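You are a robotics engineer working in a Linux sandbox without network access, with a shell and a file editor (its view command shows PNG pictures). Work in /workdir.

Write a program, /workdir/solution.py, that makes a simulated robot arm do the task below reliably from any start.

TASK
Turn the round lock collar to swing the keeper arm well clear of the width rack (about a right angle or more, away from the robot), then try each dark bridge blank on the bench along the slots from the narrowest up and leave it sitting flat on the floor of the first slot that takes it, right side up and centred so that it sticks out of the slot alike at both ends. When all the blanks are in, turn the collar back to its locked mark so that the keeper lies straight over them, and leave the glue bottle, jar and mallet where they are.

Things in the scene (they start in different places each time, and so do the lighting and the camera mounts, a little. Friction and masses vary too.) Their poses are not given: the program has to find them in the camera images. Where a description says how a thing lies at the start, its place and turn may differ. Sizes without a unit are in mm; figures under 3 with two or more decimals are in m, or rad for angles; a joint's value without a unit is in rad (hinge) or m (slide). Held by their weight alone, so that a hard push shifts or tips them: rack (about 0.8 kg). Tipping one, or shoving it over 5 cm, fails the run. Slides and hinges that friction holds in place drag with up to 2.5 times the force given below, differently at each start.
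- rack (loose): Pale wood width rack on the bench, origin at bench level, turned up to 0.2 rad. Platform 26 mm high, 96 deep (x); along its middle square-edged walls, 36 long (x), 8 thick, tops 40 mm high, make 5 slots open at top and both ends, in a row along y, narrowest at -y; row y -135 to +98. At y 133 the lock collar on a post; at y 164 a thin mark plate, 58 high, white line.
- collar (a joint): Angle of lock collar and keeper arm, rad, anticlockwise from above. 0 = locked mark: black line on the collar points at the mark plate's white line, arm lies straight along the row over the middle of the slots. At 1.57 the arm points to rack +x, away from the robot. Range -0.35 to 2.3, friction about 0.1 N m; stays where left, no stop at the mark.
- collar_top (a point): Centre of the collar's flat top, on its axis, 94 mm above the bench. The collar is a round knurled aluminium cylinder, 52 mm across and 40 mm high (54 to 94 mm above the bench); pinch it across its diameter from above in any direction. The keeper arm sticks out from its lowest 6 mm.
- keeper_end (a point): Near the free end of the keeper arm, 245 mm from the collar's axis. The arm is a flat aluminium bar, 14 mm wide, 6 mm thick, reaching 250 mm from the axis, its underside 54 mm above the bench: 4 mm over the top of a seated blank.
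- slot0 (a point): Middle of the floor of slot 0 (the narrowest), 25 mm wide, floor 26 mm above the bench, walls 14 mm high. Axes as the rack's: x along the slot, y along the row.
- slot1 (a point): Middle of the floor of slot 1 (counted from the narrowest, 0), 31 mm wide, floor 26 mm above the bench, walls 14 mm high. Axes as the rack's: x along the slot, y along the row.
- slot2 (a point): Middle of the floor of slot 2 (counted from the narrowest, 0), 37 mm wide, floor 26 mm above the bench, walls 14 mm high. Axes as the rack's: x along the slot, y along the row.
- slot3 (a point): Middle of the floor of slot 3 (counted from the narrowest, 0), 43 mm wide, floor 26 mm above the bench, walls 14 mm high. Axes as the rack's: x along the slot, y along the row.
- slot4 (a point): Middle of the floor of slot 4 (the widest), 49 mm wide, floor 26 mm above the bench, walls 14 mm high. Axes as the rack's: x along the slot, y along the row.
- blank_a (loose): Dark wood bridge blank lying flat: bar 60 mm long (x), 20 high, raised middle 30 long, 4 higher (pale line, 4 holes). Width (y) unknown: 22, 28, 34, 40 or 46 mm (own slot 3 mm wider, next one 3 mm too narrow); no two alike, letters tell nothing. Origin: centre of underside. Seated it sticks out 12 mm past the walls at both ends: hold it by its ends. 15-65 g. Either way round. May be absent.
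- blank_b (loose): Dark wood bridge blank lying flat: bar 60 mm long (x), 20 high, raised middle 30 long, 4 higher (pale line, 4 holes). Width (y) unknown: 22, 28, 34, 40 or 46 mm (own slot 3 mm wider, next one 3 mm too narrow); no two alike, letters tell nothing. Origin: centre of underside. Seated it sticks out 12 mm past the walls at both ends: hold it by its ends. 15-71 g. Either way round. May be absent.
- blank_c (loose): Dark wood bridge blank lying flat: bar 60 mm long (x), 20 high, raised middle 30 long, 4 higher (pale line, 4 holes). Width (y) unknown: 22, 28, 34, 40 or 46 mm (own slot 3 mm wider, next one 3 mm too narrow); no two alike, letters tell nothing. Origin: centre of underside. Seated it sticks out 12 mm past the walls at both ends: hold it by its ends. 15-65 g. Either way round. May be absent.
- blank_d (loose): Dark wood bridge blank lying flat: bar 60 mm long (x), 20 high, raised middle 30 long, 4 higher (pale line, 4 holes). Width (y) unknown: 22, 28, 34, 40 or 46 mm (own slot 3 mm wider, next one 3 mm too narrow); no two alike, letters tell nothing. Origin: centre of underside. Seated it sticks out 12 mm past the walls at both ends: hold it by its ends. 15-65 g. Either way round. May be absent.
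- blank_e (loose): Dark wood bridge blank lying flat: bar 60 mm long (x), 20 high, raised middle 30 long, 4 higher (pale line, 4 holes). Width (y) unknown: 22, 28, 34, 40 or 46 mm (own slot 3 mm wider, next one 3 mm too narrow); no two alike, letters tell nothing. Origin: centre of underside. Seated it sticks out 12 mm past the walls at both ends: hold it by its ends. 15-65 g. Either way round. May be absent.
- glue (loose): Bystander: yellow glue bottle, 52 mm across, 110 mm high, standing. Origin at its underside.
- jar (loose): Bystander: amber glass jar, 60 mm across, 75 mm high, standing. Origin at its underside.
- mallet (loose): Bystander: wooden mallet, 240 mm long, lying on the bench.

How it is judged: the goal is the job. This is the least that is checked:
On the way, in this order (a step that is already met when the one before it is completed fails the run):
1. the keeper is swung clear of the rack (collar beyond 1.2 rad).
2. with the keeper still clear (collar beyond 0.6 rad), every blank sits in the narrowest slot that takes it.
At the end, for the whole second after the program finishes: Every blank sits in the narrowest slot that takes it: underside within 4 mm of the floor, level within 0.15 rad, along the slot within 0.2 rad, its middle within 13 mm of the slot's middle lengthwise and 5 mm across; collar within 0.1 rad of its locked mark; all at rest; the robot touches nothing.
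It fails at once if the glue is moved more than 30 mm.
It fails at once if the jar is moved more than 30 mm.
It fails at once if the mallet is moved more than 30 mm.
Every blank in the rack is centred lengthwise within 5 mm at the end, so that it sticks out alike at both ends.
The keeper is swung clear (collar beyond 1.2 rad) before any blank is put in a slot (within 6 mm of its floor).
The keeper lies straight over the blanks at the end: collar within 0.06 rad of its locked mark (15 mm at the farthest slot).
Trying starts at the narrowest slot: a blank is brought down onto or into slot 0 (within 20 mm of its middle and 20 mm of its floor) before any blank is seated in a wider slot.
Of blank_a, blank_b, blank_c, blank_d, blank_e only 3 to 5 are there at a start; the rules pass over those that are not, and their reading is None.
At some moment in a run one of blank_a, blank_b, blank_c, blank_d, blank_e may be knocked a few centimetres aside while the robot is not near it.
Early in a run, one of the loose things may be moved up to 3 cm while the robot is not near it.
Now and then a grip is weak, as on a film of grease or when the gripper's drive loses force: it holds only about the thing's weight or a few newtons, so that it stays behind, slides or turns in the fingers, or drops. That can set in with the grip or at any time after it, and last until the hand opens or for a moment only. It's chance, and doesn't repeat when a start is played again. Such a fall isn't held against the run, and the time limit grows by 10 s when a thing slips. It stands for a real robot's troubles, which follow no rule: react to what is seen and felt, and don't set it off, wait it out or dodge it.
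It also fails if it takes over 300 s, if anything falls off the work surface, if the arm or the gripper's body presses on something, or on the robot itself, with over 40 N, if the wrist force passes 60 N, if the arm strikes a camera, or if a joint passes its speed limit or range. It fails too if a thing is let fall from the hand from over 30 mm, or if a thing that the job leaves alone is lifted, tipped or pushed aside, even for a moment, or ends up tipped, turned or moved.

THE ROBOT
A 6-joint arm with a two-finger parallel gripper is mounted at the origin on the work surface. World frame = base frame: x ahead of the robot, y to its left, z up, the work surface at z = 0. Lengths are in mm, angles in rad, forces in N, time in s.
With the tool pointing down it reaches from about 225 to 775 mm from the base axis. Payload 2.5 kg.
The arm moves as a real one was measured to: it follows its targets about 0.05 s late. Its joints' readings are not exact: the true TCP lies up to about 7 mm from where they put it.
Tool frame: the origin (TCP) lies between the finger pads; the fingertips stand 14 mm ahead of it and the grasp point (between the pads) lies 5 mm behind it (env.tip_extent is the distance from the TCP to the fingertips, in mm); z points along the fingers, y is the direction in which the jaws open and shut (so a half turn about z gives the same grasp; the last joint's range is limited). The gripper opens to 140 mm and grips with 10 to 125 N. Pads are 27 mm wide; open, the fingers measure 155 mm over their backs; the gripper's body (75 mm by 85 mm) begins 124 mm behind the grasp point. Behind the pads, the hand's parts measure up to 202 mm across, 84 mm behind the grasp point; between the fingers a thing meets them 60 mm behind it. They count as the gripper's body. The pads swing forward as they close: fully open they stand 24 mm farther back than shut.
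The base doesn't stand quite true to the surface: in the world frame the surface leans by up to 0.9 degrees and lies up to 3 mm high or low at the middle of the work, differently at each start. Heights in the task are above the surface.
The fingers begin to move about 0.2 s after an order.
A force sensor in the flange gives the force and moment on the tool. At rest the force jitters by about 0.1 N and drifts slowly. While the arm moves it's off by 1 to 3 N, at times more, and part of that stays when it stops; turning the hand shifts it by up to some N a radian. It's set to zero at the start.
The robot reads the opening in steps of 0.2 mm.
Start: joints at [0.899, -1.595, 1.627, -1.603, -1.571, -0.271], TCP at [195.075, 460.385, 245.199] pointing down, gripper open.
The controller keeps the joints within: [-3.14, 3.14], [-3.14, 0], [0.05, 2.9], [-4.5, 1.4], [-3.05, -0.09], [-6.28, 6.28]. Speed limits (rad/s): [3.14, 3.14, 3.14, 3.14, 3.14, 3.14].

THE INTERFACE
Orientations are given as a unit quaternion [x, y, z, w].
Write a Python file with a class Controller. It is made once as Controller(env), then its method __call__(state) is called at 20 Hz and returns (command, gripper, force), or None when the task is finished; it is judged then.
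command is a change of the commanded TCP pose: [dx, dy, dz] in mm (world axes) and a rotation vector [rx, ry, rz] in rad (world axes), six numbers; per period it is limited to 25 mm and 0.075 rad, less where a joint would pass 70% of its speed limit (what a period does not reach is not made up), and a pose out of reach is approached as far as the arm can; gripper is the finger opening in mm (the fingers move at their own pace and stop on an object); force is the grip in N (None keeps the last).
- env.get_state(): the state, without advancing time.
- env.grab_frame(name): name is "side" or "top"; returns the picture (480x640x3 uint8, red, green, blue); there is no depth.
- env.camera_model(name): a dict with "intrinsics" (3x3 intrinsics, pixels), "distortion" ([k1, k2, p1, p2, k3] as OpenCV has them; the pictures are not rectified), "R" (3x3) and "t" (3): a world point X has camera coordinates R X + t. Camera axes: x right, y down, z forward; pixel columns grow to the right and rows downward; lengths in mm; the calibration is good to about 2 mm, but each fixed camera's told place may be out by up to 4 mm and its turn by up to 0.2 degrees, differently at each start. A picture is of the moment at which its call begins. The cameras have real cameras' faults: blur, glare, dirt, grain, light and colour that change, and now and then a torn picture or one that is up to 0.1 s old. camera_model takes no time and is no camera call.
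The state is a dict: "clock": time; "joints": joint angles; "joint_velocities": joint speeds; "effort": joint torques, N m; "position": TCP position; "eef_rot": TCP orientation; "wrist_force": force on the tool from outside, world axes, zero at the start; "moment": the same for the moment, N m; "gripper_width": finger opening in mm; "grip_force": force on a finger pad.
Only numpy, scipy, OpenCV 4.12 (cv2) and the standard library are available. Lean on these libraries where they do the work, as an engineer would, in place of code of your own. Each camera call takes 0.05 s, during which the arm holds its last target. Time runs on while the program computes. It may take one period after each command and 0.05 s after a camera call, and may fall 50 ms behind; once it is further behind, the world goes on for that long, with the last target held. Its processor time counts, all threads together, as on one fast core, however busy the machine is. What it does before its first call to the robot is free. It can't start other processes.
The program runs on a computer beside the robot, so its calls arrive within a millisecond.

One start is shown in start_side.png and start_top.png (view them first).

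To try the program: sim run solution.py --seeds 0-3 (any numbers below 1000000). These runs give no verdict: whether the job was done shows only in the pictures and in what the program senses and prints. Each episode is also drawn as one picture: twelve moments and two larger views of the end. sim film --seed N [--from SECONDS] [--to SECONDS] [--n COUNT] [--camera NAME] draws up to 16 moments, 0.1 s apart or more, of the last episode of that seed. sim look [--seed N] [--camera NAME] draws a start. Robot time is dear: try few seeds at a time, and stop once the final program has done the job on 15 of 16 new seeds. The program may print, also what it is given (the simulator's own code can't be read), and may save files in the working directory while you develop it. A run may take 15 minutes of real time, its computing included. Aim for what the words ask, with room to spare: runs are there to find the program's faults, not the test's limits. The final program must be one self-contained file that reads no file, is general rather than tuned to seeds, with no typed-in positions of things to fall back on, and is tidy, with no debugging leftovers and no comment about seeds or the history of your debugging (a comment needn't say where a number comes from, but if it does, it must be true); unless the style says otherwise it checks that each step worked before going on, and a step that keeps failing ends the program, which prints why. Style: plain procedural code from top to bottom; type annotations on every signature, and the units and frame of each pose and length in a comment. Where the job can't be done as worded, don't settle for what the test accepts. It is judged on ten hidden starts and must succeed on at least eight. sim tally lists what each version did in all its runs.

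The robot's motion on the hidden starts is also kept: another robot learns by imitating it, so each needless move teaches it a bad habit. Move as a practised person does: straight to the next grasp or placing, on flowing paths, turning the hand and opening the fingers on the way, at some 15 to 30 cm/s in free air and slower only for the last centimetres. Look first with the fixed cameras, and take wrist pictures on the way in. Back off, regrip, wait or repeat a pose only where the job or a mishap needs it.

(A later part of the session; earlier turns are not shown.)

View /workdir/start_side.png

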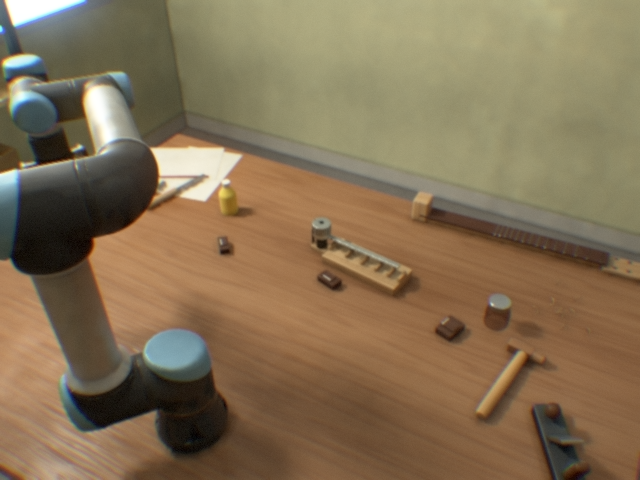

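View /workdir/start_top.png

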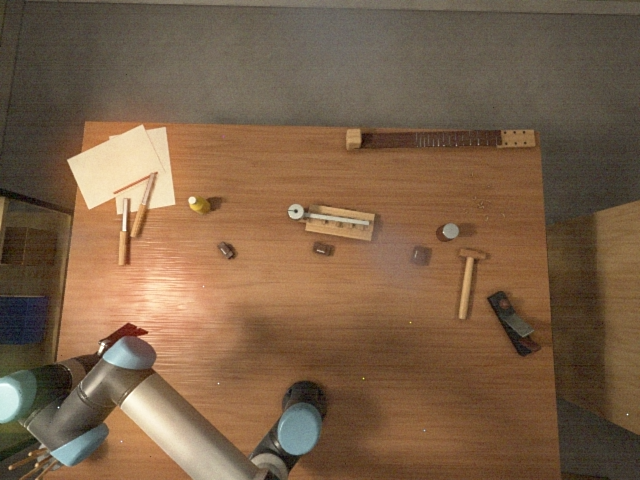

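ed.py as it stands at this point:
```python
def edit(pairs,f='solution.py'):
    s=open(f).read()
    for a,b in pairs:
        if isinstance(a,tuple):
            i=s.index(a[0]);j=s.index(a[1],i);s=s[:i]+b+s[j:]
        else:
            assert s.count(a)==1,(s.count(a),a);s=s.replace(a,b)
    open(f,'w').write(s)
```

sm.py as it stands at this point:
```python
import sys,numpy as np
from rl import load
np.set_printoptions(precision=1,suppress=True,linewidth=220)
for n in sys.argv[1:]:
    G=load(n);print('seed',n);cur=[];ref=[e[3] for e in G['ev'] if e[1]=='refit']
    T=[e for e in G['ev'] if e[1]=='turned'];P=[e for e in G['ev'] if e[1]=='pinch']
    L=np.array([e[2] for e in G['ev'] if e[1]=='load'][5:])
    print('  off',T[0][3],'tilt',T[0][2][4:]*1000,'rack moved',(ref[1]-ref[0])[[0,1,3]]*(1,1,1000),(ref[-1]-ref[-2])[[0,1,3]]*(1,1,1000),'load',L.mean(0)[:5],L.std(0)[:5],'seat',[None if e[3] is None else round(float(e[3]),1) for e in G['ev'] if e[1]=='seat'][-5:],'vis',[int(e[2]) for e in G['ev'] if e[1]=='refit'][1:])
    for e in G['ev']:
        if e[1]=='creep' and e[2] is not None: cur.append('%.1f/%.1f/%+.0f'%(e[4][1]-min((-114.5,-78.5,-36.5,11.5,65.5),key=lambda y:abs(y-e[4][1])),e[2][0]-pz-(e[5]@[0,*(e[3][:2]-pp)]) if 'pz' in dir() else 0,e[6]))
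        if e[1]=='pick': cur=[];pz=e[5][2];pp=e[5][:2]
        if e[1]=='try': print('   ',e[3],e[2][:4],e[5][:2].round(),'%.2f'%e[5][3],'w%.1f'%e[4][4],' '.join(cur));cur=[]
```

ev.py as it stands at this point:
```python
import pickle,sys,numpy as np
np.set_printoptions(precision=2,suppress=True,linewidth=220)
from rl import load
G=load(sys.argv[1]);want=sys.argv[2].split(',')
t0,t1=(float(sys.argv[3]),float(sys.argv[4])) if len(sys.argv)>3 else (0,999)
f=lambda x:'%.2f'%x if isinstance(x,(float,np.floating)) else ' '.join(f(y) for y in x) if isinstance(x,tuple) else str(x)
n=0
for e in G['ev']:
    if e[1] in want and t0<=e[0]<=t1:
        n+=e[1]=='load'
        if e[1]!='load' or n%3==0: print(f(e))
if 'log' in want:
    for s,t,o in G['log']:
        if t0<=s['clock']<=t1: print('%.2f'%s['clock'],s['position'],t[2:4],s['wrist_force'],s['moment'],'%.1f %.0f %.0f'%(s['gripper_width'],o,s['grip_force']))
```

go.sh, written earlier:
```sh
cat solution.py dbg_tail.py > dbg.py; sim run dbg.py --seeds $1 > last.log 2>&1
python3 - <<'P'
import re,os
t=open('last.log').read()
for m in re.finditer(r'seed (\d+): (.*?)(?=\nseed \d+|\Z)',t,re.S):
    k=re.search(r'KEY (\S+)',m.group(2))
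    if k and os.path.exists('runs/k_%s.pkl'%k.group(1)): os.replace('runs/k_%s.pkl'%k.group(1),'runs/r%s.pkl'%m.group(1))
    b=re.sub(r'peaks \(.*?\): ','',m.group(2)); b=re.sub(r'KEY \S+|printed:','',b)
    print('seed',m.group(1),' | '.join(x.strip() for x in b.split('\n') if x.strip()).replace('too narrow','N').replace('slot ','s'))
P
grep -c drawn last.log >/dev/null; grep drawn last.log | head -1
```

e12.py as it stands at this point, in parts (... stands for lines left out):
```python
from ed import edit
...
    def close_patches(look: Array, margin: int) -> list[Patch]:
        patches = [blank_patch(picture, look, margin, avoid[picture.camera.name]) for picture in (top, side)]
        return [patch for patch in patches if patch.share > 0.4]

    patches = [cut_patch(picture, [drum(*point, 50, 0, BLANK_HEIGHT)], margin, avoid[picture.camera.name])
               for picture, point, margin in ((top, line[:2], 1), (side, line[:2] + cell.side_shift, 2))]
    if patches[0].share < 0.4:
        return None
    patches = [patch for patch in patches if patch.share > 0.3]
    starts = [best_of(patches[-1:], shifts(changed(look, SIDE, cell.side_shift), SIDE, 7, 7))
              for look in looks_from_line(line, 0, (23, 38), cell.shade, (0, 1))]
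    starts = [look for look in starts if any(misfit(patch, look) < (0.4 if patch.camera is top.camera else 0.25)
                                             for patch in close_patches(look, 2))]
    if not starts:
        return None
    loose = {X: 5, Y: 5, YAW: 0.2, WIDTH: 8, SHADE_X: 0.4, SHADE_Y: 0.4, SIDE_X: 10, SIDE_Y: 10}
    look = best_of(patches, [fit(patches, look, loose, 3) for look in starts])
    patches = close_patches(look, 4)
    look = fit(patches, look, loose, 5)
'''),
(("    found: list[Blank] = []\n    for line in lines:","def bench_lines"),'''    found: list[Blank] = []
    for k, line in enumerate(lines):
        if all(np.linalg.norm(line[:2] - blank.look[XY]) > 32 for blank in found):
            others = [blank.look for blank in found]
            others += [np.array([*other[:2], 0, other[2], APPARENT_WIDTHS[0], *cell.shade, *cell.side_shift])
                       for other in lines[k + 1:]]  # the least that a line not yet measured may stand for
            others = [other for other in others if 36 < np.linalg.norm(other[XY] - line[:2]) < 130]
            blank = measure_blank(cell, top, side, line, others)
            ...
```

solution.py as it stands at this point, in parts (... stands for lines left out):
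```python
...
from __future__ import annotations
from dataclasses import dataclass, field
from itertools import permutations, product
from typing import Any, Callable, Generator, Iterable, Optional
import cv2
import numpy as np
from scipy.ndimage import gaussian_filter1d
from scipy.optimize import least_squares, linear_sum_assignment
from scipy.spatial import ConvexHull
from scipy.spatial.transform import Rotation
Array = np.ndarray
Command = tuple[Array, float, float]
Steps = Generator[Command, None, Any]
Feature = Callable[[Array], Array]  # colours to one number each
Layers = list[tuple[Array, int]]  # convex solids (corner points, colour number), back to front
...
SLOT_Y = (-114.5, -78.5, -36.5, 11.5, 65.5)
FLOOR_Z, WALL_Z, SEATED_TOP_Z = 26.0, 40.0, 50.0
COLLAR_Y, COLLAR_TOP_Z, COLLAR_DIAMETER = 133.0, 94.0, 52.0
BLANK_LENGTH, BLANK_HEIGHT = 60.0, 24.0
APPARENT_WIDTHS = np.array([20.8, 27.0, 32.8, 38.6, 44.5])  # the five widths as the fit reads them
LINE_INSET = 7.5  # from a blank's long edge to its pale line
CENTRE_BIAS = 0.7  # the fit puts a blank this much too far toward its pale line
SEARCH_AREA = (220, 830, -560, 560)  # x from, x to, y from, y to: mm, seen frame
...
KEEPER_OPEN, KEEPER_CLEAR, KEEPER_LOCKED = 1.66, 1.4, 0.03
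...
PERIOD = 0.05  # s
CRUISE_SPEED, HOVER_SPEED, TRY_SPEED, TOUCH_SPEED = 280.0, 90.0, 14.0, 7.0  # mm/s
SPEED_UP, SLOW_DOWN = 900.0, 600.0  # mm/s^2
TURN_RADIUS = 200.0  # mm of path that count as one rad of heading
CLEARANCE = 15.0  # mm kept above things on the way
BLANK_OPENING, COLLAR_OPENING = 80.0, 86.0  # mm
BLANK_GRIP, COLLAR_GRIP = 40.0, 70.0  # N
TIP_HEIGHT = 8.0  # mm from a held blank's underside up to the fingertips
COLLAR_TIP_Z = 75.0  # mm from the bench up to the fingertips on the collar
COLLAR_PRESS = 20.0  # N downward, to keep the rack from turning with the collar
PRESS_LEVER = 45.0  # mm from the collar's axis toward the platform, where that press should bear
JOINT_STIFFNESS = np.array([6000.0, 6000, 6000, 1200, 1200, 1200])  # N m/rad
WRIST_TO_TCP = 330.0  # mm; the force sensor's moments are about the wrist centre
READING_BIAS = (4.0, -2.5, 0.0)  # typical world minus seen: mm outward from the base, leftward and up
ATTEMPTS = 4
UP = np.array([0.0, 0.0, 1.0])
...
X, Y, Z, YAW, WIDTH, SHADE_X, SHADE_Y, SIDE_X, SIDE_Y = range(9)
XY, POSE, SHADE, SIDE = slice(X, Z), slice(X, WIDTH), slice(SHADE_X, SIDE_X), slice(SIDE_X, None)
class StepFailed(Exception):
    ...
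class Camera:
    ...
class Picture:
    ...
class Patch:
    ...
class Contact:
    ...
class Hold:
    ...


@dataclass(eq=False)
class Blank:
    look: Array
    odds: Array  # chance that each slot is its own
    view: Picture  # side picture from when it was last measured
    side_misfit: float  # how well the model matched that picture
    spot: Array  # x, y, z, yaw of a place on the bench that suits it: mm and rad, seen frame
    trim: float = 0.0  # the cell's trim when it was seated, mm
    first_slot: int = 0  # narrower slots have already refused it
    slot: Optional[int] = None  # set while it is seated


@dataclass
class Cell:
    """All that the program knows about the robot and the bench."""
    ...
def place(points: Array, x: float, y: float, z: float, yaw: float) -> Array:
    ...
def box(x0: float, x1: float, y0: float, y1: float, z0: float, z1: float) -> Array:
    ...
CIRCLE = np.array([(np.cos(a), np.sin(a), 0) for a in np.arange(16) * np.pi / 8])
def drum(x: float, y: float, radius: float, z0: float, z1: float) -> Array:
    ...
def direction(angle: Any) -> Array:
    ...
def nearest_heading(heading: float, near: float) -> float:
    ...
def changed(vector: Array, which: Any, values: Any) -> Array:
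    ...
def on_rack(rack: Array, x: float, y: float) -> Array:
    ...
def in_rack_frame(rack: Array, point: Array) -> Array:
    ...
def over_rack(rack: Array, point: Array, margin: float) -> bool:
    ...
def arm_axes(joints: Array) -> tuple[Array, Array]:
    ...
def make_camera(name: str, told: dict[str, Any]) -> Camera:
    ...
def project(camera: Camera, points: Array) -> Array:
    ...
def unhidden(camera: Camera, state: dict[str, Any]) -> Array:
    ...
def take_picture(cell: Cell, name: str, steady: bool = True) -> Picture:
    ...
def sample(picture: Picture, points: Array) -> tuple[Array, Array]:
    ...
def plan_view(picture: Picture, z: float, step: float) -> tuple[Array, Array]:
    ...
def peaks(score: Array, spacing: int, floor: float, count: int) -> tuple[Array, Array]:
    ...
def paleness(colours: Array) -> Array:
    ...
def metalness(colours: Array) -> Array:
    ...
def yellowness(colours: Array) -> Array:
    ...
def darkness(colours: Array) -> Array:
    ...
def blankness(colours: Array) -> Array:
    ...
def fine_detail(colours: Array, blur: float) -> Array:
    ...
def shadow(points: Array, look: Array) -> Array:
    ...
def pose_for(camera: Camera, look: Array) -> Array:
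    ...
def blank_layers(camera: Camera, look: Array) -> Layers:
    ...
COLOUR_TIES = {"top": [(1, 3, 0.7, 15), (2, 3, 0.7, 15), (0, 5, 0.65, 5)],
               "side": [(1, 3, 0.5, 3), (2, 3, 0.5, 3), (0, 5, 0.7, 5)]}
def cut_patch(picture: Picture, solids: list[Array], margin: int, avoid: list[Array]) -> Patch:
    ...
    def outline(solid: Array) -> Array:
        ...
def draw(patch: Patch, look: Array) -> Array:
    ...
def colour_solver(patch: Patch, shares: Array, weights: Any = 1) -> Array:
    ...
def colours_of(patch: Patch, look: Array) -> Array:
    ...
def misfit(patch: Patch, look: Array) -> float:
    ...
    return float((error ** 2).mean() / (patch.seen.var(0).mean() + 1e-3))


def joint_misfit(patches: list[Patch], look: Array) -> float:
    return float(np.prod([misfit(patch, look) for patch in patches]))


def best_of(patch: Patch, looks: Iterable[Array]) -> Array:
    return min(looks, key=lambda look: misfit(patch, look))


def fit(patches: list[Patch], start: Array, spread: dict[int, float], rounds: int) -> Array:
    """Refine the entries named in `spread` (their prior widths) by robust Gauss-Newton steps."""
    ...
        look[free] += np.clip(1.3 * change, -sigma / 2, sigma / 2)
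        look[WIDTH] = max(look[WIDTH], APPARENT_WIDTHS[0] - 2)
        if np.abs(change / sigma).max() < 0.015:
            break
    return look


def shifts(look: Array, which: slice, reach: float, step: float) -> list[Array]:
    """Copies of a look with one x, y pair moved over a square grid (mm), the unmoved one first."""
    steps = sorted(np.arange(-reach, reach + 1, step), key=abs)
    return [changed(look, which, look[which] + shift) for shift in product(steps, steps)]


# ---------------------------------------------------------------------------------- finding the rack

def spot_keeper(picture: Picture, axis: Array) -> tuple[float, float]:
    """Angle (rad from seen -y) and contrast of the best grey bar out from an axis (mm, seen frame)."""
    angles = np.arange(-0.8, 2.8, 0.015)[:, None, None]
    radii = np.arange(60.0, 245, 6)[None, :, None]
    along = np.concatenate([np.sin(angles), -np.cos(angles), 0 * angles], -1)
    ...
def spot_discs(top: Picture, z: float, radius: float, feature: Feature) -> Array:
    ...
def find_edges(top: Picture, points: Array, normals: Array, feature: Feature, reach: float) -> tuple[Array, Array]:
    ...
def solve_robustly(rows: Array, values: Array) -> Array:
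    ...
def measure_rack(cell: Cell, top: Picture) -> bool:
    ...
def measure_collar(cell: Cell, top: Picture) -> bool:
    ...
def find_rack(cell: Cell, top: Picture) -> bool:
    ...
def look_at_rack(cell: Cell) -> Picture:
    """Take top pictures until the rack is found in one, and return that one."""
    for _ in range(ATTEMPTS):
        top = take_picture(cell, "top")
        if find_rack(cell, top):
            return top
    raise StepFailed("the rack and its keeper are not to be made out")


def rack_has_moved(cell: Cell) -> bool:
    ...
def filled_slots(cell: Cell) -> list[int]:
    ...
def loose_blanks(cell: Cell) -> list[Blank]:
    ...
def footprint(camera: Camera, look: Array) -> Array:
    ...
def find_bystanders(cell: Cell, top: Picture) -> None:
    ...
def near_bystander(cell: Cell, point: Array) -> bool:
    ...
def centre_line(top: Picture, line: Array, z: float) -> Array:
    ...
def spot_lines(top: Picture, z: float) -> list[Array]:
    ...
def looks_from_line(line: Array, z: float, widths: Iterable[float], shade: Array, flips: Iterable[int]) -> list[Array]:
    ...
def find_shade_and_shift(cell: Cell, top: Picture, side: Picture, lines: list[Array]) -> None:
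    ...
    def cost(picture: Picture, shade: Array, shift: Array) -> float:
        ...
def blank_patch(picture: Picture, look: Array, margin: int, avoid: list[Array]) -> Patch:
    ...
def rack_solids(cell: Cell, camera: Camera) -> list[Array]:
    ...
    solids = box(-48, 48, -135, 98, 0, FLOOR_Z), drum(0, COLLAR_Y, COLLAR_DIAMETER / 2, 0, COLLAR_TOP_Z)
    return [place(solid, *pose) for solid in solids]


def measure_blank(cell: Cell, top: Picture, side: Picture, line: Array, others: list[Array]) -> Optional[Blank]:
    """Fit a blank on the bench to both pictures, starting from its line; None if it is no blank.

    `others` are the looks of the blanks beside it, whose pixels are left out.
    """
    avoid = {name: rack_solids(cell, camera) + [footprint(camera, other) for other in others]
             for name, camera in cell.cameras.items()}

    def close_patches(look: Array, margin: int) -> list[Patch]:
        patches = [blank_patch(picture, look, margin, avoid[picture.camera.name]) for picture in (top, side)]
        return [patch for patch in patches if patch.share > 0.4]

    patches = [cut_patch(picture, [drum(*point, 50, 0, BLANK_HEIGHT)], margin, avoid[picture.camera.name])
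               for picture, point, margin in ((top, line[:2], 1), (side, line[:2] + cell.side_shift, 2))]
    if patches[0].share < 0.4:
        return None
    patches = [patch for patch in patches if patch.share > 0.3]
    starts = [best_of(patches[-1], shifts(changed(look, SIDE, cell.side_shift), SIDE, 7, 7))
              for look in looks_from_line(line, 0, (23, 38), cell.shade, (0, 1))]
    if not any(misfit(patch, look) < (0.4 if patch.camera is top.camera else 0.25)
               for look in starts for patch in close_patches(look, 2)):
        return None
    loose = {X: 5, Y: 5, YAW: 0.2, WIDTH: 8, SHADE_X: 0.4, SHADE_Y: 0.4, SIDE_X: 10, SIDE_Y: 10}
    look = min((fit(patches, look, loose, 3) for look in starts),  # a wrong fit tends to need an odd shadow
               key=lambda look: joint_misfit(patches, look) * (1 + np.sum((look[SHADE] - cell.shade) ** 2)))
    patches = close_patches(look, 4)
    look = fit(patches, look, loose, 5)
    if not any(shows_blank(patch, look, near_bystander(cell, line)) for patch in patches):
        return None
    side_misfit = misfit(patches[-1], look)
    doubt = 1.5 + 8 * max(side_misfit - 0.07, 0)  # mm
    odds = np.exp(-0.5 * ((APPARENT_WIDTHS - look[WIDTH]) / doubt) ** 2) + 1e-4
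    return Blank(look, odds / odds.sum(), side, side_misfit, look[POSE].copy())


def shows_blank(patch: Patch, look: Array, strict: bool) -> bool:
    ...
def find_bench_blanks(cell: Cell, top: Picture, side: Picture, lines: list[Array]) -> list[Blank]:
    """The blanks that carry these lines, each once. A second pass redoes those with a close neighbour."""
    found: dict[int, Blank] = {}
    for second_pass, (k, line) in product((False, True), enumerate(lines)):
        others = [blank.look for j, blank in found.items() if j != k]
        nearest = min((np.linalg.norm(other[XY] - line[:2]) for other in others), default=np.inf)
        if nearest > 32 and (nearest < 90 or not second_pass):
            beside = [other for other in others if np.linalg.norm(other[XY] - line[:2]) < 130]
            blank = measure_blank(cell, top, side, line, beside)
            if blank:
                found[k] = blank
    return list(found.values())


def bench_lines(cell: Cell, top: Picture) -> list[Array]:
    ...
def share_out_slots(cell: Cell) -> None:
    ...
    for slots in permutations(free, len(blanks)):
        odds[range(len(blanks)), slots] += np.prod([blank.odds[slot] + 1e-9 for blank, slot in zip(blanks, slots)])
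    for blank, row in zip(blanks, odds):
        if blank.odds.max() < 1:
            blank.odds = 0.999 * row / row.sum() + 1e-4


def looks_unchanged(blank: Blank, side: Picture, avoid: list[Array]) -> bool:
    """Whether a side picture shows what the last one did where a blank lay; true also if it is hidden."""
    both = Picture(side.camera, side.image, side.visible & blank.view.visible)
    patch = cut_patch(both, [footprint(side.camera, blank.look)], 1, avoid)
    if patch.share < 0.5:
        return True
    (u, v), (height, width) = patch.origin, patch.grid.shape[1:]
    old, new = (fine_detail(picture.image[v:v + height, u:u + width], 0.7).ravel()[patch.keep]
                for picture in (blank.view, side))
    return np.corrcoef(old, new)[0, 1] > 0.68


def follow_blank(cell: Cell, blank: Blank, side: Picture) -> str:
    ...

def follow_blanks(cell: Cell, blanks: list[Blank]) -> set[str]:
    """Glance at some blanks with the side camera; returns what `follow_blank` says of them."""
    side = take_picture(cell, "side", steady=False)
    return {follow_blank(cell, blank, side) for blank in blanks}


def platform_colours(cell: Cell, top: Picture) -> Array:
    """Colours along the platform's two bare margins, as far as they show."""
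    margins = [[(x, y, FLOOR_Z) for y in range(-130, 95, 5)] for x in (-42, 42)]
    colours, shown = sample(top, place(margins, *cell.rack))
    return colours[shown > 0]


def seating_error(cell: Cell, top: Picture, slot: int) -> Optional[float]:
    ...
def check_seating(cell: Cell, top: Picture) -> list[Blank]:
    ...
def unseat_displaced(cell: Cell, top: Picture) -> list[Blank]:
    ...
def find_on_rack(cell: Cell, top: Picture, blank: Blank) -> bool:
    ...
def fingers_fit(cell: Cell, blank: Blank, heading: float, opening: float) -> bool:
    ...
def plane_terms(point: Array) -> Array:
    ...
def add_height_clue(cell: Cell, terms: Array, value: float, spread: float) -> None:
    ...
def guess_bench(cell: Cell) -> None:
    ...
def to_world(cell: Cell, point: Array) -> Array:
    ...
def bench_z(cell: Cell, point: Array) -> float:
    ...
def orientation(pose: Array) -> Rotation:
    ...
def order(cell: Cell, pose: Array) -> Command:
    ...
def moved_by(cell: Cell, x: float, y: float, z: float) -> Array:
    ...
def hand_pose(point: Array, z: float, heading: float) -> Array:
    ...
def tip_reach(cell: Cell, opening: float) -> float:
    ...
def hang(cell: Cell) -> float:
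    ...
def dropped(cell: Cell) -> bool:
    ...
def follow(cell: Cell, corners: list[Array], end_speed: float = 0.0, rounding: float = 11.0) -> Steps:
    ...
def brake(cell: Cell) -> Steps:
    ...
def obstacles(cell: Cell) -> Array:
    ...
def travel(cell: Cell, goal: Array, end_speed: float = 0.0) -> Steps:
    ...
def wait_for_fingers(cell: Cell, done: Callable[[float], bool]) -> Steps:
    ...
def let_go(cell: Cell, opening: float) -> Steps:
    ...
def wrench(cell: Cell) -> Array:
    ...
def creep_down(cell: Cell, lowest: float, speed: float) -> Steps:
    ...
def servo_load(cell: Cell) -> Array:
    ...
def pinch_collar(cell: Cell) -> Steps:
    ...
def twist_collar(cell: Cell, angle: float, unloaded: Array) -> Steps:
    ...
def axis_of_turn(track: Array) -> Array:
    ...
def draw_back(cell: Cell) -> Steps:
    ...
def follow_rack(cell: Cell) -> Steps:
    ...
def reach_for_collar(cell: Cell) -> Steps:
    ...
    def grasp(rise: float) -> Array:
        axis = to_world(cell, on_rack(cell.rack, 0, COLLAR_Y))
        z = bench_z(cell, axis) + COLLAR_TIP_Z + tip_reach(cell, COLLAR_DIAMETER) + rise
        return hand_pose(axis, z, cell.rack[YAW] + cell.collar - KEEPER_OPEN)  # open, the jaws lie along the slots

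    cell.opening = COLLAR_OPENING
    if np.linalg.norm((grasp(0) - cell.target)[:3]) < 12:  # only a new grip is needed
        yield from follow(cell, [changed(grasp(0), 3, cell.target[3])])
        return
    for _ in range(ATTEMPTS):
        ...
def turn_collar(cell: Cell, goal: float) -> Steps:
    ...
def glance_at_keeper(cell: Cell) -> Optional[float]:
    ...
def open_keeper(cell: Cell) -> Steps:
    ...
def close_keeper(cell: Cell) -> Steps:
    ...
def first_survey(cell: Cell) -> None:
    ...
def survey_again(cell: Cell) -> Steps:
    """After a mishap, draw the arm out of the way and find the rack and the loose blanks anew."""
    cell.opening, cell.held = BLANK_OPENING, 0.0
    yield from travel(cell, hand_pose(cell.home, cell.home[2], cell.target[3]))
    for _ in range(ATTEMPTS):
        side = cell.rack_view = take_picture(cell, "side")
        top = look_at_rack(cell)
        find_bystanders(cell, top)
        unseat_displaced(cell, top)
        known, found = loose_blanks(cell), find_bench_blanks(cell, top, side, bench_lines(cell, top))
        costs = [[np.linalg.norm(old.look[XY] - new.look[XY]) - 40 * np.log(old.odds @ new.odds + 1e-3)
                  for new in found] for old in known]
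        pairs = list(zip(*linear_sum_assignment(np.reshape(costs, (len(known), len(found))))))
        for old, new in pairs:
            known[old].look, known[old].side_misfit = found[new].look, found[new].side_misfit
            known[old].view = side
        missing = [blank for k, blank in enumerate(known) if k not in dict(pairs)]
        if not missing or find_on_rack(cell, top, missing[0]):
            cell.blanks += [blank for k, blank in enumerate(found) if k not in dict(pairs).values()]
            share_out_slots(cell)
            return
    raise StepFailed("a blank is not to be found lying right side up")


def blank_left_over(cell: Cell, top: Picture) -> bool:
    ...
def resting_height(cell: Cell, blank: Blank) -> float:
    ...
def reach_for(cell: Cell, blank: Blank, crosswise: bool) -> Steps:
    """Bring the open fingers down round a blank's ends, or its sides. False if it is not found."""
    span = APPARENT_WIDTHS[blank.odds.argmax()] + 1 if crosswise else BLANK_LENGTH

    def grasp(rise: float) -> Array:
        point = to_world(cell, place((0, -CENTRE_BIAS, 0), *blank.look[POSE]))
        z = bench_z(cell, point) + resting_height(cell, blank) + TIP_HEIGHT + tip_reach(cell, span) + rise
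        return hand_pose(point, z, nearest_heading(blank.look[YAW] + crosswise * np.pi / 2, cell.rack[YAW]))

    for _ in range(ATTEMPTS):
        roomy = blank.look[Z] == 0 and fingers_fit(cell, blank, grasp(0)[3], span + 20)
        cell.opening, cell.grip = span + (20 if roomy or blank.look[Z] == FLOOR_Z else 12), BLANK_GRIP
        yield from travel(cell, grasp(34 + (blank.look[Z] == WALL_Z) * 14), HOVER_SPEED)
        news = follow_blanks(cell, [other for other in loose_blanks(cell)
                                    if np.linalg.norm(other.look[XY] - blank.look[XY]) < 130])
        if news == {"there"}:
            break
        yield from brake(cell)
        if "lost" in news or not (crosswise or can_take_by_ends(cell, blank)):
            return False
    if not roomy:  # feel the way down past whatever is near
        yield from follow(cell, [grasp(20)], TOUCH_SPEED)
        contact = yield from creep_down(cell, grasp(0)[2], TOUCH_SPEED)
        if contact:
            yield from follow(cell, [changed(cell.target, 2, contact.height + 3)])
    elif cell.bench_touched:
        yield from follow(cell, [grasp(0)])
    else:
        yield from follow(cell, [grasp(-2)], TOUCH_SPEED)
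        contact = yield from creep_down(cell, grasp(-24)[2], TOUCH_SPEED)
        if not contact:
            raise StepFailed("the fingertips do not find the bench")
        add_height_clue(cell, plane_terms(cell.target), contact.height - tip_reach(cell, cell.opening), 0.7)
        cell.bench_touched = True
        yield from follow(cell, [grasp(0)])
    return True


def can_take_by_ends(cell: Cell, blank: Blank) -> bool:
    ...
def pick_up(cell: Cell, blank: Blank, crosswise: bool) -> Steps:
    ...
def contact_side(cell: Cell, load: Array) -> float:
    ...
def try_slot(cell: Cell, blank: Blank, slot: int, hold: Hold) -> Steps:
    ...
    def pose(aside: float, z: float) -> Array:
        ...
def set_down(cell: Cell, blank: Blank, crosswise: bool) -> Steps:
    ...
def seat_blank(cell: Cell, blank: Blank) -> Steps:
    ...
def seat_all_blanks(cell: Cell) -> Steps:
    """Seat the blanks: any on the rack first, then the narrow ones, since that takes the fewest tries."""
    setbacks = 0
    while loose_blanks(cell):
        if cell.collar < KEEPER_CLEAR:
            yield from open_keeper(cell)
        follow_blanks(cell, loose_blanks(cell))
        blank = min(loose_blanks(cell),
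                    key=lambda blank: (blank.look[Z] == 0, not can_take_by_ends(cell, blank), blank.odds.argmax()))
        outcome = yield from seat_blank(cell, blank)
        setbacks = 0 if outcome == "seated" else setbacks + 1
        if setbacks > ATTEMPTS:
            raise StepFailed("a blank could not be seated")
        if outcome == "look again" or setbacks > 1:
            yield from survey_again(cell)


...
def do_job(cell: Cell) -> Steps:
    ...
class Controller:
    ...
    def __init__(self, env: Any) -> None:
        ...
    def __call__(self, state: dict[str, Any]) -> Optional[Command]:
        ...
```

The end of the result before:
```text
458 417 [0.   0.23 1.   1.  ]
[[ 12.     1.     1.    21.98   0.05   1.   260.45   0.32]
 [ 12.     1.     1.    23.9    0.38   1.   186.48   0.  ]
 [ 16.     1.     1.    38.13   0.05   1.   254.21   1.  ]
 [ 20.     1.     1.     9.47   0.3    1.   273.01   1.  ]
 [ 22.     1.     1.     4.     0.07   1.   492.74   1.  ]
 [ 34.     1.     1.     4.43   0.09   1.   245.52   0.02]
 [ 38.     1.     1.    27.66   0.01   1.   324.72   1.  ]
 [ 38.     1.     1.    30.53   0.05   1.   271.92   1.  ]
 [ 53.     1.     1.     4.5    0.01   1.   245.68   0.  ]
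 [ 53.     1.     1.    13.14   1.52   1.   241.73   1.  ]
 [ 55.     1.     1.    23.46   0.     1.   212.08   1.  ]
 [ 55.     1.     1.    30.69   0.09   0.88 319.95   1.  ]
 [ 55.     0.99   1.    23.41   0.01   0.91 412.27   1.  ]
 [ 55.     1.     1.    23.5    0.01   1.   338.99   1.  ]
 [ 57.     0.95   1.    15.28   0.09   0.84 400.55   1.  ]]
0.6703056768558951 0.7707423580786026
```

```bash
cd /workdir && export OMP_NUM_THREADS=1 OPENBLAS_NUM_THREADS=1; cp solution.py old/sol_batch2.py; cat > e14.py <<'E'
from ed import edit
edit([
("    side_misfit: float  # how well the model matched that picture\n",""),
("    first_slot: int = 0 ","    checked_again: bool = False  # the hand has backed off from it for a new look\n    first_slot: int = 0 "),
('''    side_misfit = misfit(patches[-1], look)
    doubt = 1.5 + 8 * max(side_misfit - 0.07, 0)  # mm''','''    doubt = 1.5 + 8 * max(misfit(patches[-1], look) - 0.07, 0)  # mm'''),
("side, side_misfit, look[POSE]","side, look[POSE]"),
(("def looks_unchanged(","def platform_colours("),'''def looks_unchanged(cell: Cell, blank: Blank, side: Picture) -> bool:
    """Whether a side picture shows what the last one did where a blank lay; true also if it is hidden."""
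    avoid = rack_solids(cell, side.camera)
    avoid += [footprint(side.camera, other.look) for other in loose_blanks(cell) if other is not blank]
    both = Picture(side.camera, side.image, side.visible & blank.view.visible)
    patch = cut_patch(both, [footprint(side.camera, blank.look)], 1, avoid)
    if patch.share < 0.5:
        return True
    (u, v), (height, width) = patch.origin, patch.grid.shape[1:]
    old, new = (fine_detail(picture.image[v:v + height, u:u + width], 0.7).ravel()[patch.keep]
                for picture in (blank.view, side))
    return np.corrcoef(old, new)[0, 1] > 0.68


def disturbed_blanks(cell: Cell, blanks: list[Blank]) -> list[Blank]:
    """Those of some blanks on the bench that a glance with the side camera, and then a steady look, finds changed."""
    blanks = [blank for blank in blanks if blank.look[Z] == 0]
    for steady in (False, True):
        if blanks:
            side = take_picture(cell, "side", steady)
            blanks = [blank for blank in blanks if not looks_unchanged(cell, blank, side)]
    return blanks


def find_again(cell: Cell, blank: Blank) -> bool:
    """Measure a disturbed blank anew near where it lay. False if it does not show from above."""
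    top, side = take_picture(cell, "top"), take_picture(cell, "side")
    others = [other.look for other in loose_blanks(cell) if other is not blank]
    lines = [line for line in bench_lines(cell, top) if np.linalg.norm(line[:2] - blank.look[XY]) < 100
             and all(np.linalg.norm(line[:2] - other[XY]) > 32 for other in others)]
    for line in lines:
        found = measure_blank(cell, top, side, line, others)
        if found and abs(found.look[WIDTH] - blank.look[WIDTH]) < 5:
            print("a blank has been moved")
            blank.look, blank.view = found.look, side
            return True
    return False


'''),
("    avoid = {name: rack_solids(cell, camera) + [footprint(camera, other) for other in others]","    others = [other for other in others if np.linalg.norm(other[XY] - line[:2]) < 130]\n    avoid = {name: rack_solids(cell, camera) + [footprint(camera, other) for other in others]"),
("the looks of the blanks beside it, whose","the looks of the other blanks, whose"),
('''            beside = [other for other in others if np.linalg.norm(other[XY] - line[:2]) < 130]
            blank = measure_blank(cell, top, side, line, beside)''','''            blank = measure_blank(cell, top, side, line, others)'''),
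('''            known[old].look, known[old].side_misfit = found[new].look, found[new].side_misfit
            known[old].view = side
''','''            known[old].look, known[old].view = found[new].look, side
'''),
(("def shifts(","# ---------------------------------------------------------------------------------- finding the rack"),'''def align_side(patch: Patch, look: Array, shift: Array) -> Array:
    """The look with the side-camera shift, from a coarse grid round `shift` (mm), that suits a patch best."""
    looks = [changed(look, SIDE, shift + step) for step in product((0, -7, 7), repeat=2)]
    return min(looks, key=lambda look: misfit(patch, look))


'''),
(("def best_of(","def fit("),""),
("best_of(patches[-1], shifts(changed(look, SIDE, cell.side_shift), SIDE, 7, 7))","align_side(patches[-1], look, cell.side_shift)"),
("False if it is not found.\"\"\"\n    span","False if it has been disturbed.\"\"\"\n    span"),
(("    for _ in range(ATTEMPTS):\n        roomy","    if not roomy:"),'''    roomy = blank.look[Z] == 0 and fingers_fit(cell, blank, grasp(0)[3], span + 20)
    cell.opening, cell.grip = span + (20 if roomy or blank.look[Z] == FLOOR_Z else 12), BLANK_GRIP
    yield from travel(cell, grasp(34 + (blank.look[Z] == WALL_Z) * 14), HOVER_SPEED)
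    near = [other for other in loose_blanks(cell) if np.linalg.norm(other.look[XY] - blank.look[XY]) < 130]
    # The fingers' shadows can pass for a change, so the hand backs off only once.
    blank.checked_again = not blank.checked_again and bool(disturbed_blanks(cell, near))
    if blank.checked_again:
        print("something has changed under the hand")
        yield from brake(cell)
        return False
'''),
("        follow_blanks(cell, loose_blanks(cell))\n","        lost = [blank for blank in disturbed_blanks(cell, loose_blanks(cell)) if not find_again(cell, blank)]\n"),
("        outcome = yield from seat_blank(cell, blank)\n","        outcome = \"look again\" if blank in lost else (yield from seat_blank(cell, blank))\n"),
("    cell.opening, cell.held = BLANK_OPENING, 0.0\n    yield from travel(cell, hand_pose(cell.home","    print(\"drawing back for a new look\")\n    cell.opening, cell.held = BLANK_OPENING, 0.0\n    yield from travel(cell, hand_pose(cell.home"),
("        print(\"something has changed under the hand\")\n",""),
])
E
python3 e14.py; awk 'length>120{print FNR": "length}' solution.py; grep -n "Iterable\|best_of\|shifts(\|follow_blank\|side_misfit" solution.py; sed -i "s/^_wrap('follow_blank'.*/_wrap('looks_unchanged',lambda r,c,b,*a:_ev('fblank','there' if r else 'changed',b.look.copy()))/" dbg_tail.py; bash go.sh 18,22,25,49,109,203
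```

```text
16:from typing import Any, Callable, Generator, Iterable, Optional
635:def looks_from_line(line: Array, z: float, widths: Iterable[float], shade: Array, flips: Iterable[int]) -> list[Array]:
seed 18 ran (59.78 s, 1.88 s of it while the program computed) | {'wrist_N': 21.68, 'joint_speed': 0.44} | 0.0 5 blanks on the bench | 10.6 drawing back for a new look | 21.5 s0: seated | 31.8 s1: N | 33.9 s2: seated | 38.9 s1: seated | 45.3 s3: seated | 51.6 s4: seated | 58.3 done: slots [0, 1, 2, 3, 4] filled, collar at -0.006 rad
seed 22 ran (50.04 s, 1.09 s of it while the program computed) | {'wrist_N': 21.02, 'joint_speed': 0.4} | 0.0 5 blanks on the bench | 16.8 s0: seated | 17.1 a blank has been moved | 24.1 s1: seated | 29.0 s2: seated | 34.8 s3: seated | 41.9 s4: seated | 48.6 done: slots [0, 1, 2, 3, 4] filled, collar at 0.002 rad
seed 25 ran (72.53 s, 2.08 s of it while the program computed) | {'wrist_N': 26.1, 'joint_speed': 0.39} | 0.0 3 blanks on the bench | 8.0 a blank has been moved | 16.4 s0: slipped | 26.3 s0: slipped | 30.3 drawing back for a new look | 40.3 s0: slipped | 44.2 drawing back for a new look | 53.4 s0: slipped | 57.1 drawing back for a new look | 67.3 s0: slipped | 71.2 stopped: a blank could not be seated
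seed 49 ran (55.05 s, 1.2 s of it while the program computed) | {'wrist_N': 23.95, 'joint_speed': 0.42} | 0.0 5 blanks on the bench | 8.1 a blank has been moved | 16.2 s0: seated | 21.8 s1: slipped | 28.9 s1: seated | 34.0 s2: seated | 40.5 s3: seated | 47.0 s4: seated | 53.6 done: slots [0, 1, 2, 3, 4] filled, collar at -0.010 rad
seed 109 ran (50.11 s, 1.21 s of it while the program computed) | {'wrist_N': 21.7, 'joint_speed': 0.4} | 0.0 5 blanks on the bench | 7.8 a blank has been moved | 16.8 s0: seated | 22.8 s1: seated | 29.4 s2: seated | 35.2 s3: seated | 42.0 s4: seated | 48.7 done: slots [0, 1, 2, 3, 4] filled, collar at -0.000 rad
seed 203 ran (43.43 s, 0.88 s of it while the program computed) | {'wrist_N': 20.87, 'joint_speed': 0.39} | 0.0 3 blanks on the bench | 14.8 s0: N | 15.8 s1: N | 17.9 s2: seated | 18.1 a blank has been moved | 22.7 s0: N | 24.2 s1: N | 26.6 s3: seated | 30.8 s0: N | 32.3 s1: N | 35.3 s4: seated | 42.0 done: slots [2, 3, 4] filled, collar at 0.001 rad
seed 18 drawn, picture: /workdir/pics/film_150_18.png
```

```bash
cd /workdir && export OMP_NUM_THREADS=1 OPENBLAS_NUM_THREADS=1; python3 sm.py 25 18 | cut -c1-170; python3 ev.py 25 creep,pick,try 0 45 | cut -c1-200;python3 ev.py 25 log 14 16.5 | cut -c1-130; python3 ev.py 25 log 24.6 26.4 | cut -c1-130
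```

```text
seed 25
  off [0. 0.] tilt [29.   8.4] rack moved [-0.1 -0.   0.2] [-0.1  0.1 -0.3] load [ 0.2 -0.6 19.5 -0.3  0.3] [1.1 1.6 1.3 0.2 0.3] seat [] vis [1, 1, 1, 1, 1, 1, 1, 1]
    0 slip [481. 268.] 0.24 w19.7 
    0 slip [481. 268.] 0.24 w19.7 
    0 slip [481. 268.] 0.24 w20.1 
    0 slip [481. 268.] 0.24 w20.1 0.0/33.3/-60
    0 slip [482. 268.] 0.26 w20.0 
seed 18
  off [0. 0.] tilt [  4.5 -31.5] rack moved [-0.1  0.8 -5.8] [-0.1  0.1 -1.1] load [-0.3  0.  18.8 -0.5 -0.3] [2.  0.8 2.7 0.6 0.7] seat [-1.2, -0.1, 0.3, 0.7, -0.3] vis 
    0 seat [460. -57.] -1.07 w18.8 0.0/28.6/-5
    1 too  [397. 248.] -1.44 w30.8 0.0/41.4/-6 2.2/41.0/+19 -2.2/41.4/-26 0.0/41.2/-4 3.0/40.9/+13 0.8/41.3/-3 4.4/41.0/+13 2.2/40.8/+12 -3.0/41.3/-26 -0.8/41.5/-14 1.4/4
    2 seat [397. 248.] -1.44 w30.8 0.0/28.1/-5
    1 seat [ 567. -139.] 0.05 w29.3 0.0/27.0/+1
    3 seat [ 542. -225.] 1.20 w38.7 0.0/28.1/+17
    4 seat [510. 190.] 1.20 w44.0 0.0/26.9/+16
10.94 creep 10.58 [-8.87 -3.18 24.49 -1.32  3.92  0.02] True [481.28 267.72   9.79   0.24   0.     0.  ] [-136.52  410.97] [ 1.24 -0.   -0.02] -11.95
11.54 pick True [472.35 268.63   0.     0.24  19.69  -0.72  -0.78   5.92   2.82] [1. 0. 0. 0. 0.] [481.28 267.72  21.49   0.24   0.     0.  ]
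16.39 creep None [ 588.22 -267.85   50.8    -0.05    0.      0.  ] [   0.  -114.5] [ 9.95 -0.   -0.02] None
16.39 try slipped 0 [472.35 268.63   0.     0.24  19.69  -0.72  -0.78   5.92   2.82] [481.28 267.72  21.49   0.24   0.     0.  ] [ 588.22 -267.85   50.8    -0.05    0.      0.  ] [   0.  -114.5] [ 587
20.09 creep 21.72 [-9.11 -3.57 23.32 -1.2   3.53 -0.03] True [481.28 267.72  20.89   0.24   0.     0.  ] [-136.35  411.04] [ 9.95 -0.   -0.02] -7.76
21.49 pick True [472.35 268.63   0.     0.24  19.69  -0.72  -0.78   5.92   2.82] [1. 0. 0. 0. 0.] [481.28 267.72  21.49   0.24   0.     0.  ]
26.34 creep None [ 588.24 -267.84   50.8    -0.05    0.      0.  ] [   0.  -114.5] [ 9.95 -0.   -0.02] None
26.34 try slipped 0 [472.35 268.63   0.     0.24  19.69  -0.72  -0.78   5.92   2.82] [481.28 267.72  21.49   0.24   0.     0.  ] [ 588.24 -267.84   50.8    -0.05    0.      0.  ] [   0.  -114.5] [ 587
30.04 creep 21.73 [-9.37 -3.08 23.13 -1.21  3.52 -0.02] True [481.28 267.72  20.89   0.24   0.     0.  ] [-136.27  411.05] [ 9.95 -0.   -0.02] -6.27
35.45 pick True [472.39 268.58   0.     0.24  20.08  -0.74  -0.78   6.16   3.14] [1. 0. 0. 0. 0.] [481.32 267.67  21.49   0.24   0.     0.  ]
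40.30 creep None [ 588.35 -267.87   50.8    -0.05    0.      0.  ] [   0.  -114.5] [ 9.95 -0.   -0.02] None
40.30 try slipped 0 [472.39 268.58   0.     0.24  20.08  -0.74  -0.78   6.16   3.14] [481.32 267.67  21.49   0.24   0.     0.  ] [ 588.35 -267.87   50.8    -0.05    0.      0.  ] [   0.  -114.5] [ 587
44.00 creep 21.69 [-9.38 -3.12 22.48 -1.18  3.39 -0.02] True [481.32 267.67  20.89   0.24   0.     0.  ] [-135.95  411.13] [ 9.95 -0.   -0.02] -4.30
14.04 [ 586.   -257.42   97.03] [94.8  -0.05] [-0.17 -0.62 -0.51] [-0.16 -0.04  0.02] 57.9 44 40
14.09 [ 587.21 -263.55   95.61] [89.84 -0.05] [-0.13 -0.75  0.05] [-0.15 -0.04  0.  ] 57.9 44 40
14.19 [ 588.26 -268.4    93.52] [85.46 -0.05] [-0.08  0.04  2.4 ] [-0.1  -0.04  0.  ] 57.9 44 40
14.24 [ 588.38 -268.27   89.68] [82.15 -0.05] [0.2  0.86 0.9 ] [-0.04 -0.04 -0.  ] 57.9 44 40
14.29 [ 588.18 -267.97   85.25] [79.97 -0.05] [0.36 0.75 0.08] [-0.01 -0.02  0.01] 57.9 44 40
14.34 [ 588.07 -267.81   81.84] [78.8  -0.05] [-0.15  0.19  0.06] [-0.02 -0.02 -0.  ] 57.9 44 40
14.39 [ 588.1  -267.8    79.73] [78.1  -0.05] [ 0.07  0.19 -0.07] [-0.04 -0.03 -0.  ] 57.9 44 40
14.44 [ 588.08 -267.77   78.51] [77.4  -0.05] [-0.17 -0.07  0.1 ] [-0.03 -0.03 -0.  ] 57.9 44 40
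14.49 [ 588.13 -267.8    77.82] [76.7  -0.05] [-0.4  -0.24  0.44] [-0.03 -0.03  0.  ] 57.9 44 40
14.54 [ 588.18 -267.83   77.22] [76.   -0.05] [-0.2  -0.17  0.55] [-0.03 -0.03 -0.  ] 57.9 44 40
14.59 [ 588.2  -267.83   76.56] [75.3  -0.05] [-0.1   0.01  0.36] [-0.04 -0.03  0.  ] 57.9 44 40
14.64 [ 588.2  -267.84   75.89] [74.6  -0.05] [-0.39 -0.28  0.44] [-0.03 -0.04 -0.  ] 57.9 44 40
14.69 [ 588.2  -267.84   75.18] [73.9  -0.05] [-0.36 -0.33  0.55] [-0.03 -0.03 -0.  ] 57.9 44 40
14.74 [ 588.2  -267.84   74.48] [73.2  -0.05] [-0.36  0.27  0.18] [-0.04 -0.03  0.  ] 57.9 44 40
14.79 [ 588.2  -267.84   73.78] [72.5  -0.05] [-0.17  0.2   0.1 ] [-0.03 -0.02 -0.  ] 57.9 44 40
14.84 [ 588.2  -267.84   73.09] [71.8  -0.05] [ 0.01 -0.07  0.09] [-0.04 -0.03  0.  ] 57.9 44 40
14.89 [ 588.2  -267.84   72.38] [71.1  -0.05] [0.07 0.29 0.41] [-0.03 -0.01  0.  ] 57.9 44 40
14.94 [ 588.2  -267.84   71.69] [70.4  -0.05] [-0.15  0.24  0.5 ] [-0.04 -0.03  0.01] 57.9 44 40
14.99 [ 588.2  -267.83   70.98] [69.7  -0.05] [-0.1   0.06  0.49] [-0.03 -0.02 -0.  ] 57.9 44 40
15.04 [ 588.2  -267.85   70.28] [69.   -0.05] [ 0.09 -0.18  0.09] [-0.03 -0.03  0.  ] 57.9 44 40
15.09 [ 588.2  -267.83   69.59] [68.3  -0.05] [-0.22  0.21  0.33] [-0.03 -0.02  0.  ] 57.9 44 40
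15.14 [ 588.2  -267.84   68.89] [67.6  -0.05] [ 0.03 -0.03 -0.03] [-0.03 -0.01  0.01] 57.9 44 40
15.19 [ 588.2  -267.84   68.19] [66.9  -0.05] [-0.06  0.02  0.51] [-0.04 -0.03  0.01] 57.9 44 40
15.24 [ 588.2  -267.84   67.49] [66.2  -0.05] [0.09 0.09 0.45] [-0.04 -0.02  0.  ] 57.9 44 40
15.29 [ 588.19 -267.83   66.78] [65.5  -0.05] [-0.11  0.04  0.46] [-0.04 -0.02  0.  ] 57.9 44 40
15.34 [ 588.2  -267.84   66.08] [64.8  -0.05] [-0.39  0.05  0.33] [-0.04 -0.03  0.01] 57.9 44 40
15.39 [ 588.21 -267.85   65.4 ] [64.1  -0.05] [-0.24  0.07  0.44] [-0.04 -0.02  0.  ] 57.9 44 40
15.44 [ 588.21 -267.84   64.69] [63.4  -0.05] [-0.03 -0.28  0.08] [-0.04 -0.02  0.  ] 57.9 44 40
15.49 [ 588.2  -267.84   63.99] [62.7  -0.05] [ 0.09 -0.19  0.28] [-0.03 -0.02 -0.  ] 57.9 44 40
15.54 [ 588.21 -267.84   63.29] [62.   -0.05] [ 0.12 -0.21  0.34] [-0.03 -0.02  0.  ] 57.9 44 40
15.59 [ 588.29 -267.92   62.76] [61.3  -0.05] [ 0.32 -1.19  0.87] [-0.38 -0.2   0.01] 57.9 44 40
15.64 [ 588.27 -268.04   62.07] [60.6  -0.05] [-0.15 -1.04  0.51] [-0.4  -0.02  0.  ] 57.9 44 40
15.69 [ 588.23 -268.05   61.32] [59.9  -0.05] [-0.01 -1.37  0.93] [-0.42 -0.01 -0.01] 57.9 44 40
15.74 [ 588.23 -268.05   60.61] [59.2  -0.05] [-0.15 -0.97  0.82] [-0.42 -0.01 -0.  ] 57.9 44 40
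15.79 [ 588.22 -268.05   59.91] [58.5  -0.05] [-0.32 -1.25  1.01] [-0.41  0.   -0.01] 57.9 44 40
15.84 [ 588.22 -268.06   59.21] [57.8  -0.05] [-0.3  -1.13  1.11] [-0.43  0.    0.  ] 57.9 44 40
15.89 [ 588.23 -268.07   58.52] [57.1  -0.05] [-0.22 -1.36  0.86] [-0.43 -0.   -0.01] 57.9 44 40
15.94 [ 588.23 -268.07   57.8 ] [56.4  -0.05] [-0.09 -0.84  0.54] [-0.45  0.01 -0.  ] 57.9 44 40
15.99 [ 588.23 -268.06   57.11] [55.7  -0.05] [-0.36 -1.3   0.51] [-0.45  0.   -0.01] 57.9 44 40
16.04 [ 588.23 -268.08   56.42] [55.   -0.05] [-0.16 -0.95  0.89] [-0.45  0.01 -0.01] 57.9 44 40
16.09 [ 588.23 -268.08   55.72] [54.3  -0.05] [ 0.02 -0.91  0.83] [-0.47  0.01 -0.  ] 57.9 44 40
16.14 [ 588.23 -268.08   55.02] [53.6  -0.05] [-0.06 -1.19  0.95] [-0.47  0.   -0.01] 57.9 44 40
16.19 [ 588.23 -268.09   54.33] [52.9  -0.05] [ 0.   -1.09  0.81] [-0.48  0.01 -0.  ] 57.9 44 40
16.24 [ 588.23 -268.09   53.63] [52.2  -0.05] [-0.12 -1.5   0.8 ] [-0.48  0.01 -0.01] 57.9 44 40
16.29 [ 588.23 -268.09   52.93] [51.5  -0.05] [-0.22 -1.11  1.06] [-0.49  0.   -0.01] 57.9 44 40
16.34 [ 588.23 -268.1    52.23] [50.8  -0.05] [-0.48 -1.03  0.86] [-0.49 -0.   -0.01] 57.9 44 40
16.39 [ 588.23 -268.11   51.53] [52.64 -0.05] [-0.51 -1.11  1.01] [-0.5 -0.  -0. ] 57.9 44 40
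16.44 [ 588.13 -268.05   51.32] [56.67 -0.05] [ 0.35 -1.99 -2.17] [-0.77 -0.25 -0.  ] 57.9 44 40
16.49 [ 587.9  -268.     52.98] [62.94 -0.05] [-0.43 -2.35 -3.1 ] [-0.96 -0.03 -0.01] 57.9 44 40
24.64 [ 588.22 -267.82   75.18] [73.9  -0.05] [ 0.08  0.31 -0.1 ] [-0.04 -0.01 -0.  ] 57.9 44 40
24.69 [ 588.22 -267.83   74.48] [73.2  -0.05] [ 0.13  0.14 -0.05] [-0.04 -0.02 -0.  ] 57.9 44 40
24.74 [ 588.23 -267.83   73.79] [72.5  -0.05] [-0.11  0.29 -0.21] [-0.05 -0.02 -0.  ] 57.9 44 40
24.79 [ 588.23 -267.82   73.08] [71.8  -0.05] [0.1  0.31 0.21] [-0.03 -0.02  0.  ] 57.9 44 40
24.84 [ 588.23 -267.82   72.39] [71.1  -0.05] [0.14 0.18 0.33] [-0.05 -0.02  0.01] 57.9 44 40
24.89 [ 588.23 -267.83   71.69] [70.4  -0.05] [-0.12  0.04  0.18] [-0.04 -0.03  0.  ] 57.9 44 40
24.94 [ 588.23 -267.82   70.99] [69.7  -0.05] [-0.29  0.12  0.35] [-0.03 -0.03  0.  ] 57.9 44 40
24.99 [ 588.22 -267.83   70.27] [69.   -0.05] [-0.23  0.31  0.33] [-0.03 -0.03 -0.  ] 57.9 44 40
25.04 [ 588.22 -267.82   69.58] [68.3  -0.05] [0.02 0.08 0.37] [-0.03 -0.02  0.  ] 57.9 44 40
25.09 [ 588.23 -267.82   68.88] [67.6  -0.05] [-0.09  0.13  0.44] [-0.03 -0.02  0.  ] 57.9 44 40
25.14 [ 588.23 -267.82   68.18] [66.9  -0.05] [-0.17  0.11  0.33] [-0.03 -0.02 -0.  ] 57.9 44 40
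25.19 [ 588.24 -267.82   67.5 ] [66.2  -0.05] [0.23 0.1  0.27] [-0.05 -0.02  0.  ] 57.9 44 40
25.24 [ 588.22 -267.82   66.79] [65.5  -0.05] [0.27 0.08 0.25] [-0.03 -0.02  0.  ] 57.9 44 40
25.29 [ 588.23 -267.82   66.09] [64.8  -0.05] [ 0.07 -0.01  0.61] [-0.03 -0.03 -0.  ] 57.9 44 40
25.34 [ 588.23 -267.82   65.4 ] [64.1  -0.05] [-0.02 -0.08  0.44] [-0.03 -0.02 -0.  ] 57.9 44 40
25.39 [ 588.22 -267.83   64.68] [63.4  -0.05] [-0.23 -0.27  0.3 ] [-0.02 -0.03  0.  ] 57.9 44 40
25.44 [ 588.22 -267.82   63.98] [62.7  -0.05] [-0.05 -0.28  0.38] [-0.04 -0.02 -0.  ] 57.9 44 40
25.49 [ 588.22 -267.82   63.28] [62.   -0.05] [-0.05 -0.02  0.1 ] [-0.03 -0.02  0.  ] 57.9 44 40
25.54 [ 588.31 -267.91   62.79] [61.3  -0.05] [ 0.38 -0.24  1.01] [-0.19 -0.15 -0.01] 57.9 44 40
25.59 [ 588.3  -268.04   62.08] [60.6  -0.05] [ 0.01 -1.23  0.6 ] [-0.41 -0.01 -0.  ] 57.9 44 40
25.64 [ 588.26 -268.04   61.33] [59.9  -0.05] [ 0.08 -1.28  0.71] [-0.43  0.01 -0.01] 57.9 44 40
25.69 [ 588.26 -268.05   60.61] [59.2  -0.05] [-0.09 -1.42  0.99] [-0.44  0.01 -0.02] 57.9 44 40
25.74 [ 588.25 -268.06   59.91] [58.5  -0.05] [-0.01 -1.12  0.43] [-0.44  0.02 -0.01] 57.9 44 40
25.79 [ 588.24 -268.06   59.2 ] [57.8  -0.05] [ 0.07 -1.62  0.81] [-0.45  0.01 -0.01] 57.9 44 40
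25.84 [ 588.25 -268.05   58.51] [57.1  -0.05] [-0.3  -1.49  1.08] [-0.45  0.01 -0.01] 57.9 44 40
25.89 [ 588.25 -268.06   57.82] [56.4  -0.05] [-0.4  -1.37  0.91] [-0.46  0.01  0.  ] 57.9 44 40
25.94 [ 588.24 -268.07   57.12] [55.7  -0.05] [-0.18 -1.24  1.1 ] [-0.46  0.   -0.01] 57.9 44 40
25.99 [ 588.25 -268.08   56.43] [55.   -0.05] [ 0.07 -1.45  0.93] [-0.47  0.01 -0.01] 57.9 44 40
26.04 [ 588.26 -268.08   55.73] [54.3  -0.05] [-0.03 -1.62  1.11] [-0.48 -0.   -0.01] 57.9 44 40
26.09 [ 588.25 -268.08   55.02] [53.6  -0.05] [-0.13 -1.37  1.15] [-0.49  0.01 -0.01] 57.9 44 40
26.14 [ 588.26 -268.09   54.34] [52.9  -0.05] [-0.08 -1.26  1.  ] [-0.49  0.01 -0.01] 57.9 44 40
26.19 [ 588.25 -268.08   53.63] [52.2  -0.05] [-0.4  -1.3   1.09] [-0.49  0.01 -0.01] 57.9 44 40
26.24 [ 588.25 -268.1    52.94] [51.5  -0.05] [-0.21 -1.42  0.64] [-0.51  0.01 -0.02] 57.9 44 40
26.29 [ 588.26 -268.09   52.23] [50.8  -0.05] [-0.22 -1.22  1.19] [-0.52  0.01 -0.01] 57.9 44 40
26.34 [ 588.26 -268.1    51.54] [52.64 -0.05] [-0.17 -1.18  1.19] [-0.52 -0.   -0.01] 57.9 44 40
26.39 [ 588.15 -268.03   51.3 ] [56.67 -0.05] [ 0.49 -2.   -1.65] [-0.79 -0.27 -0.02] 57.9 44 40
```

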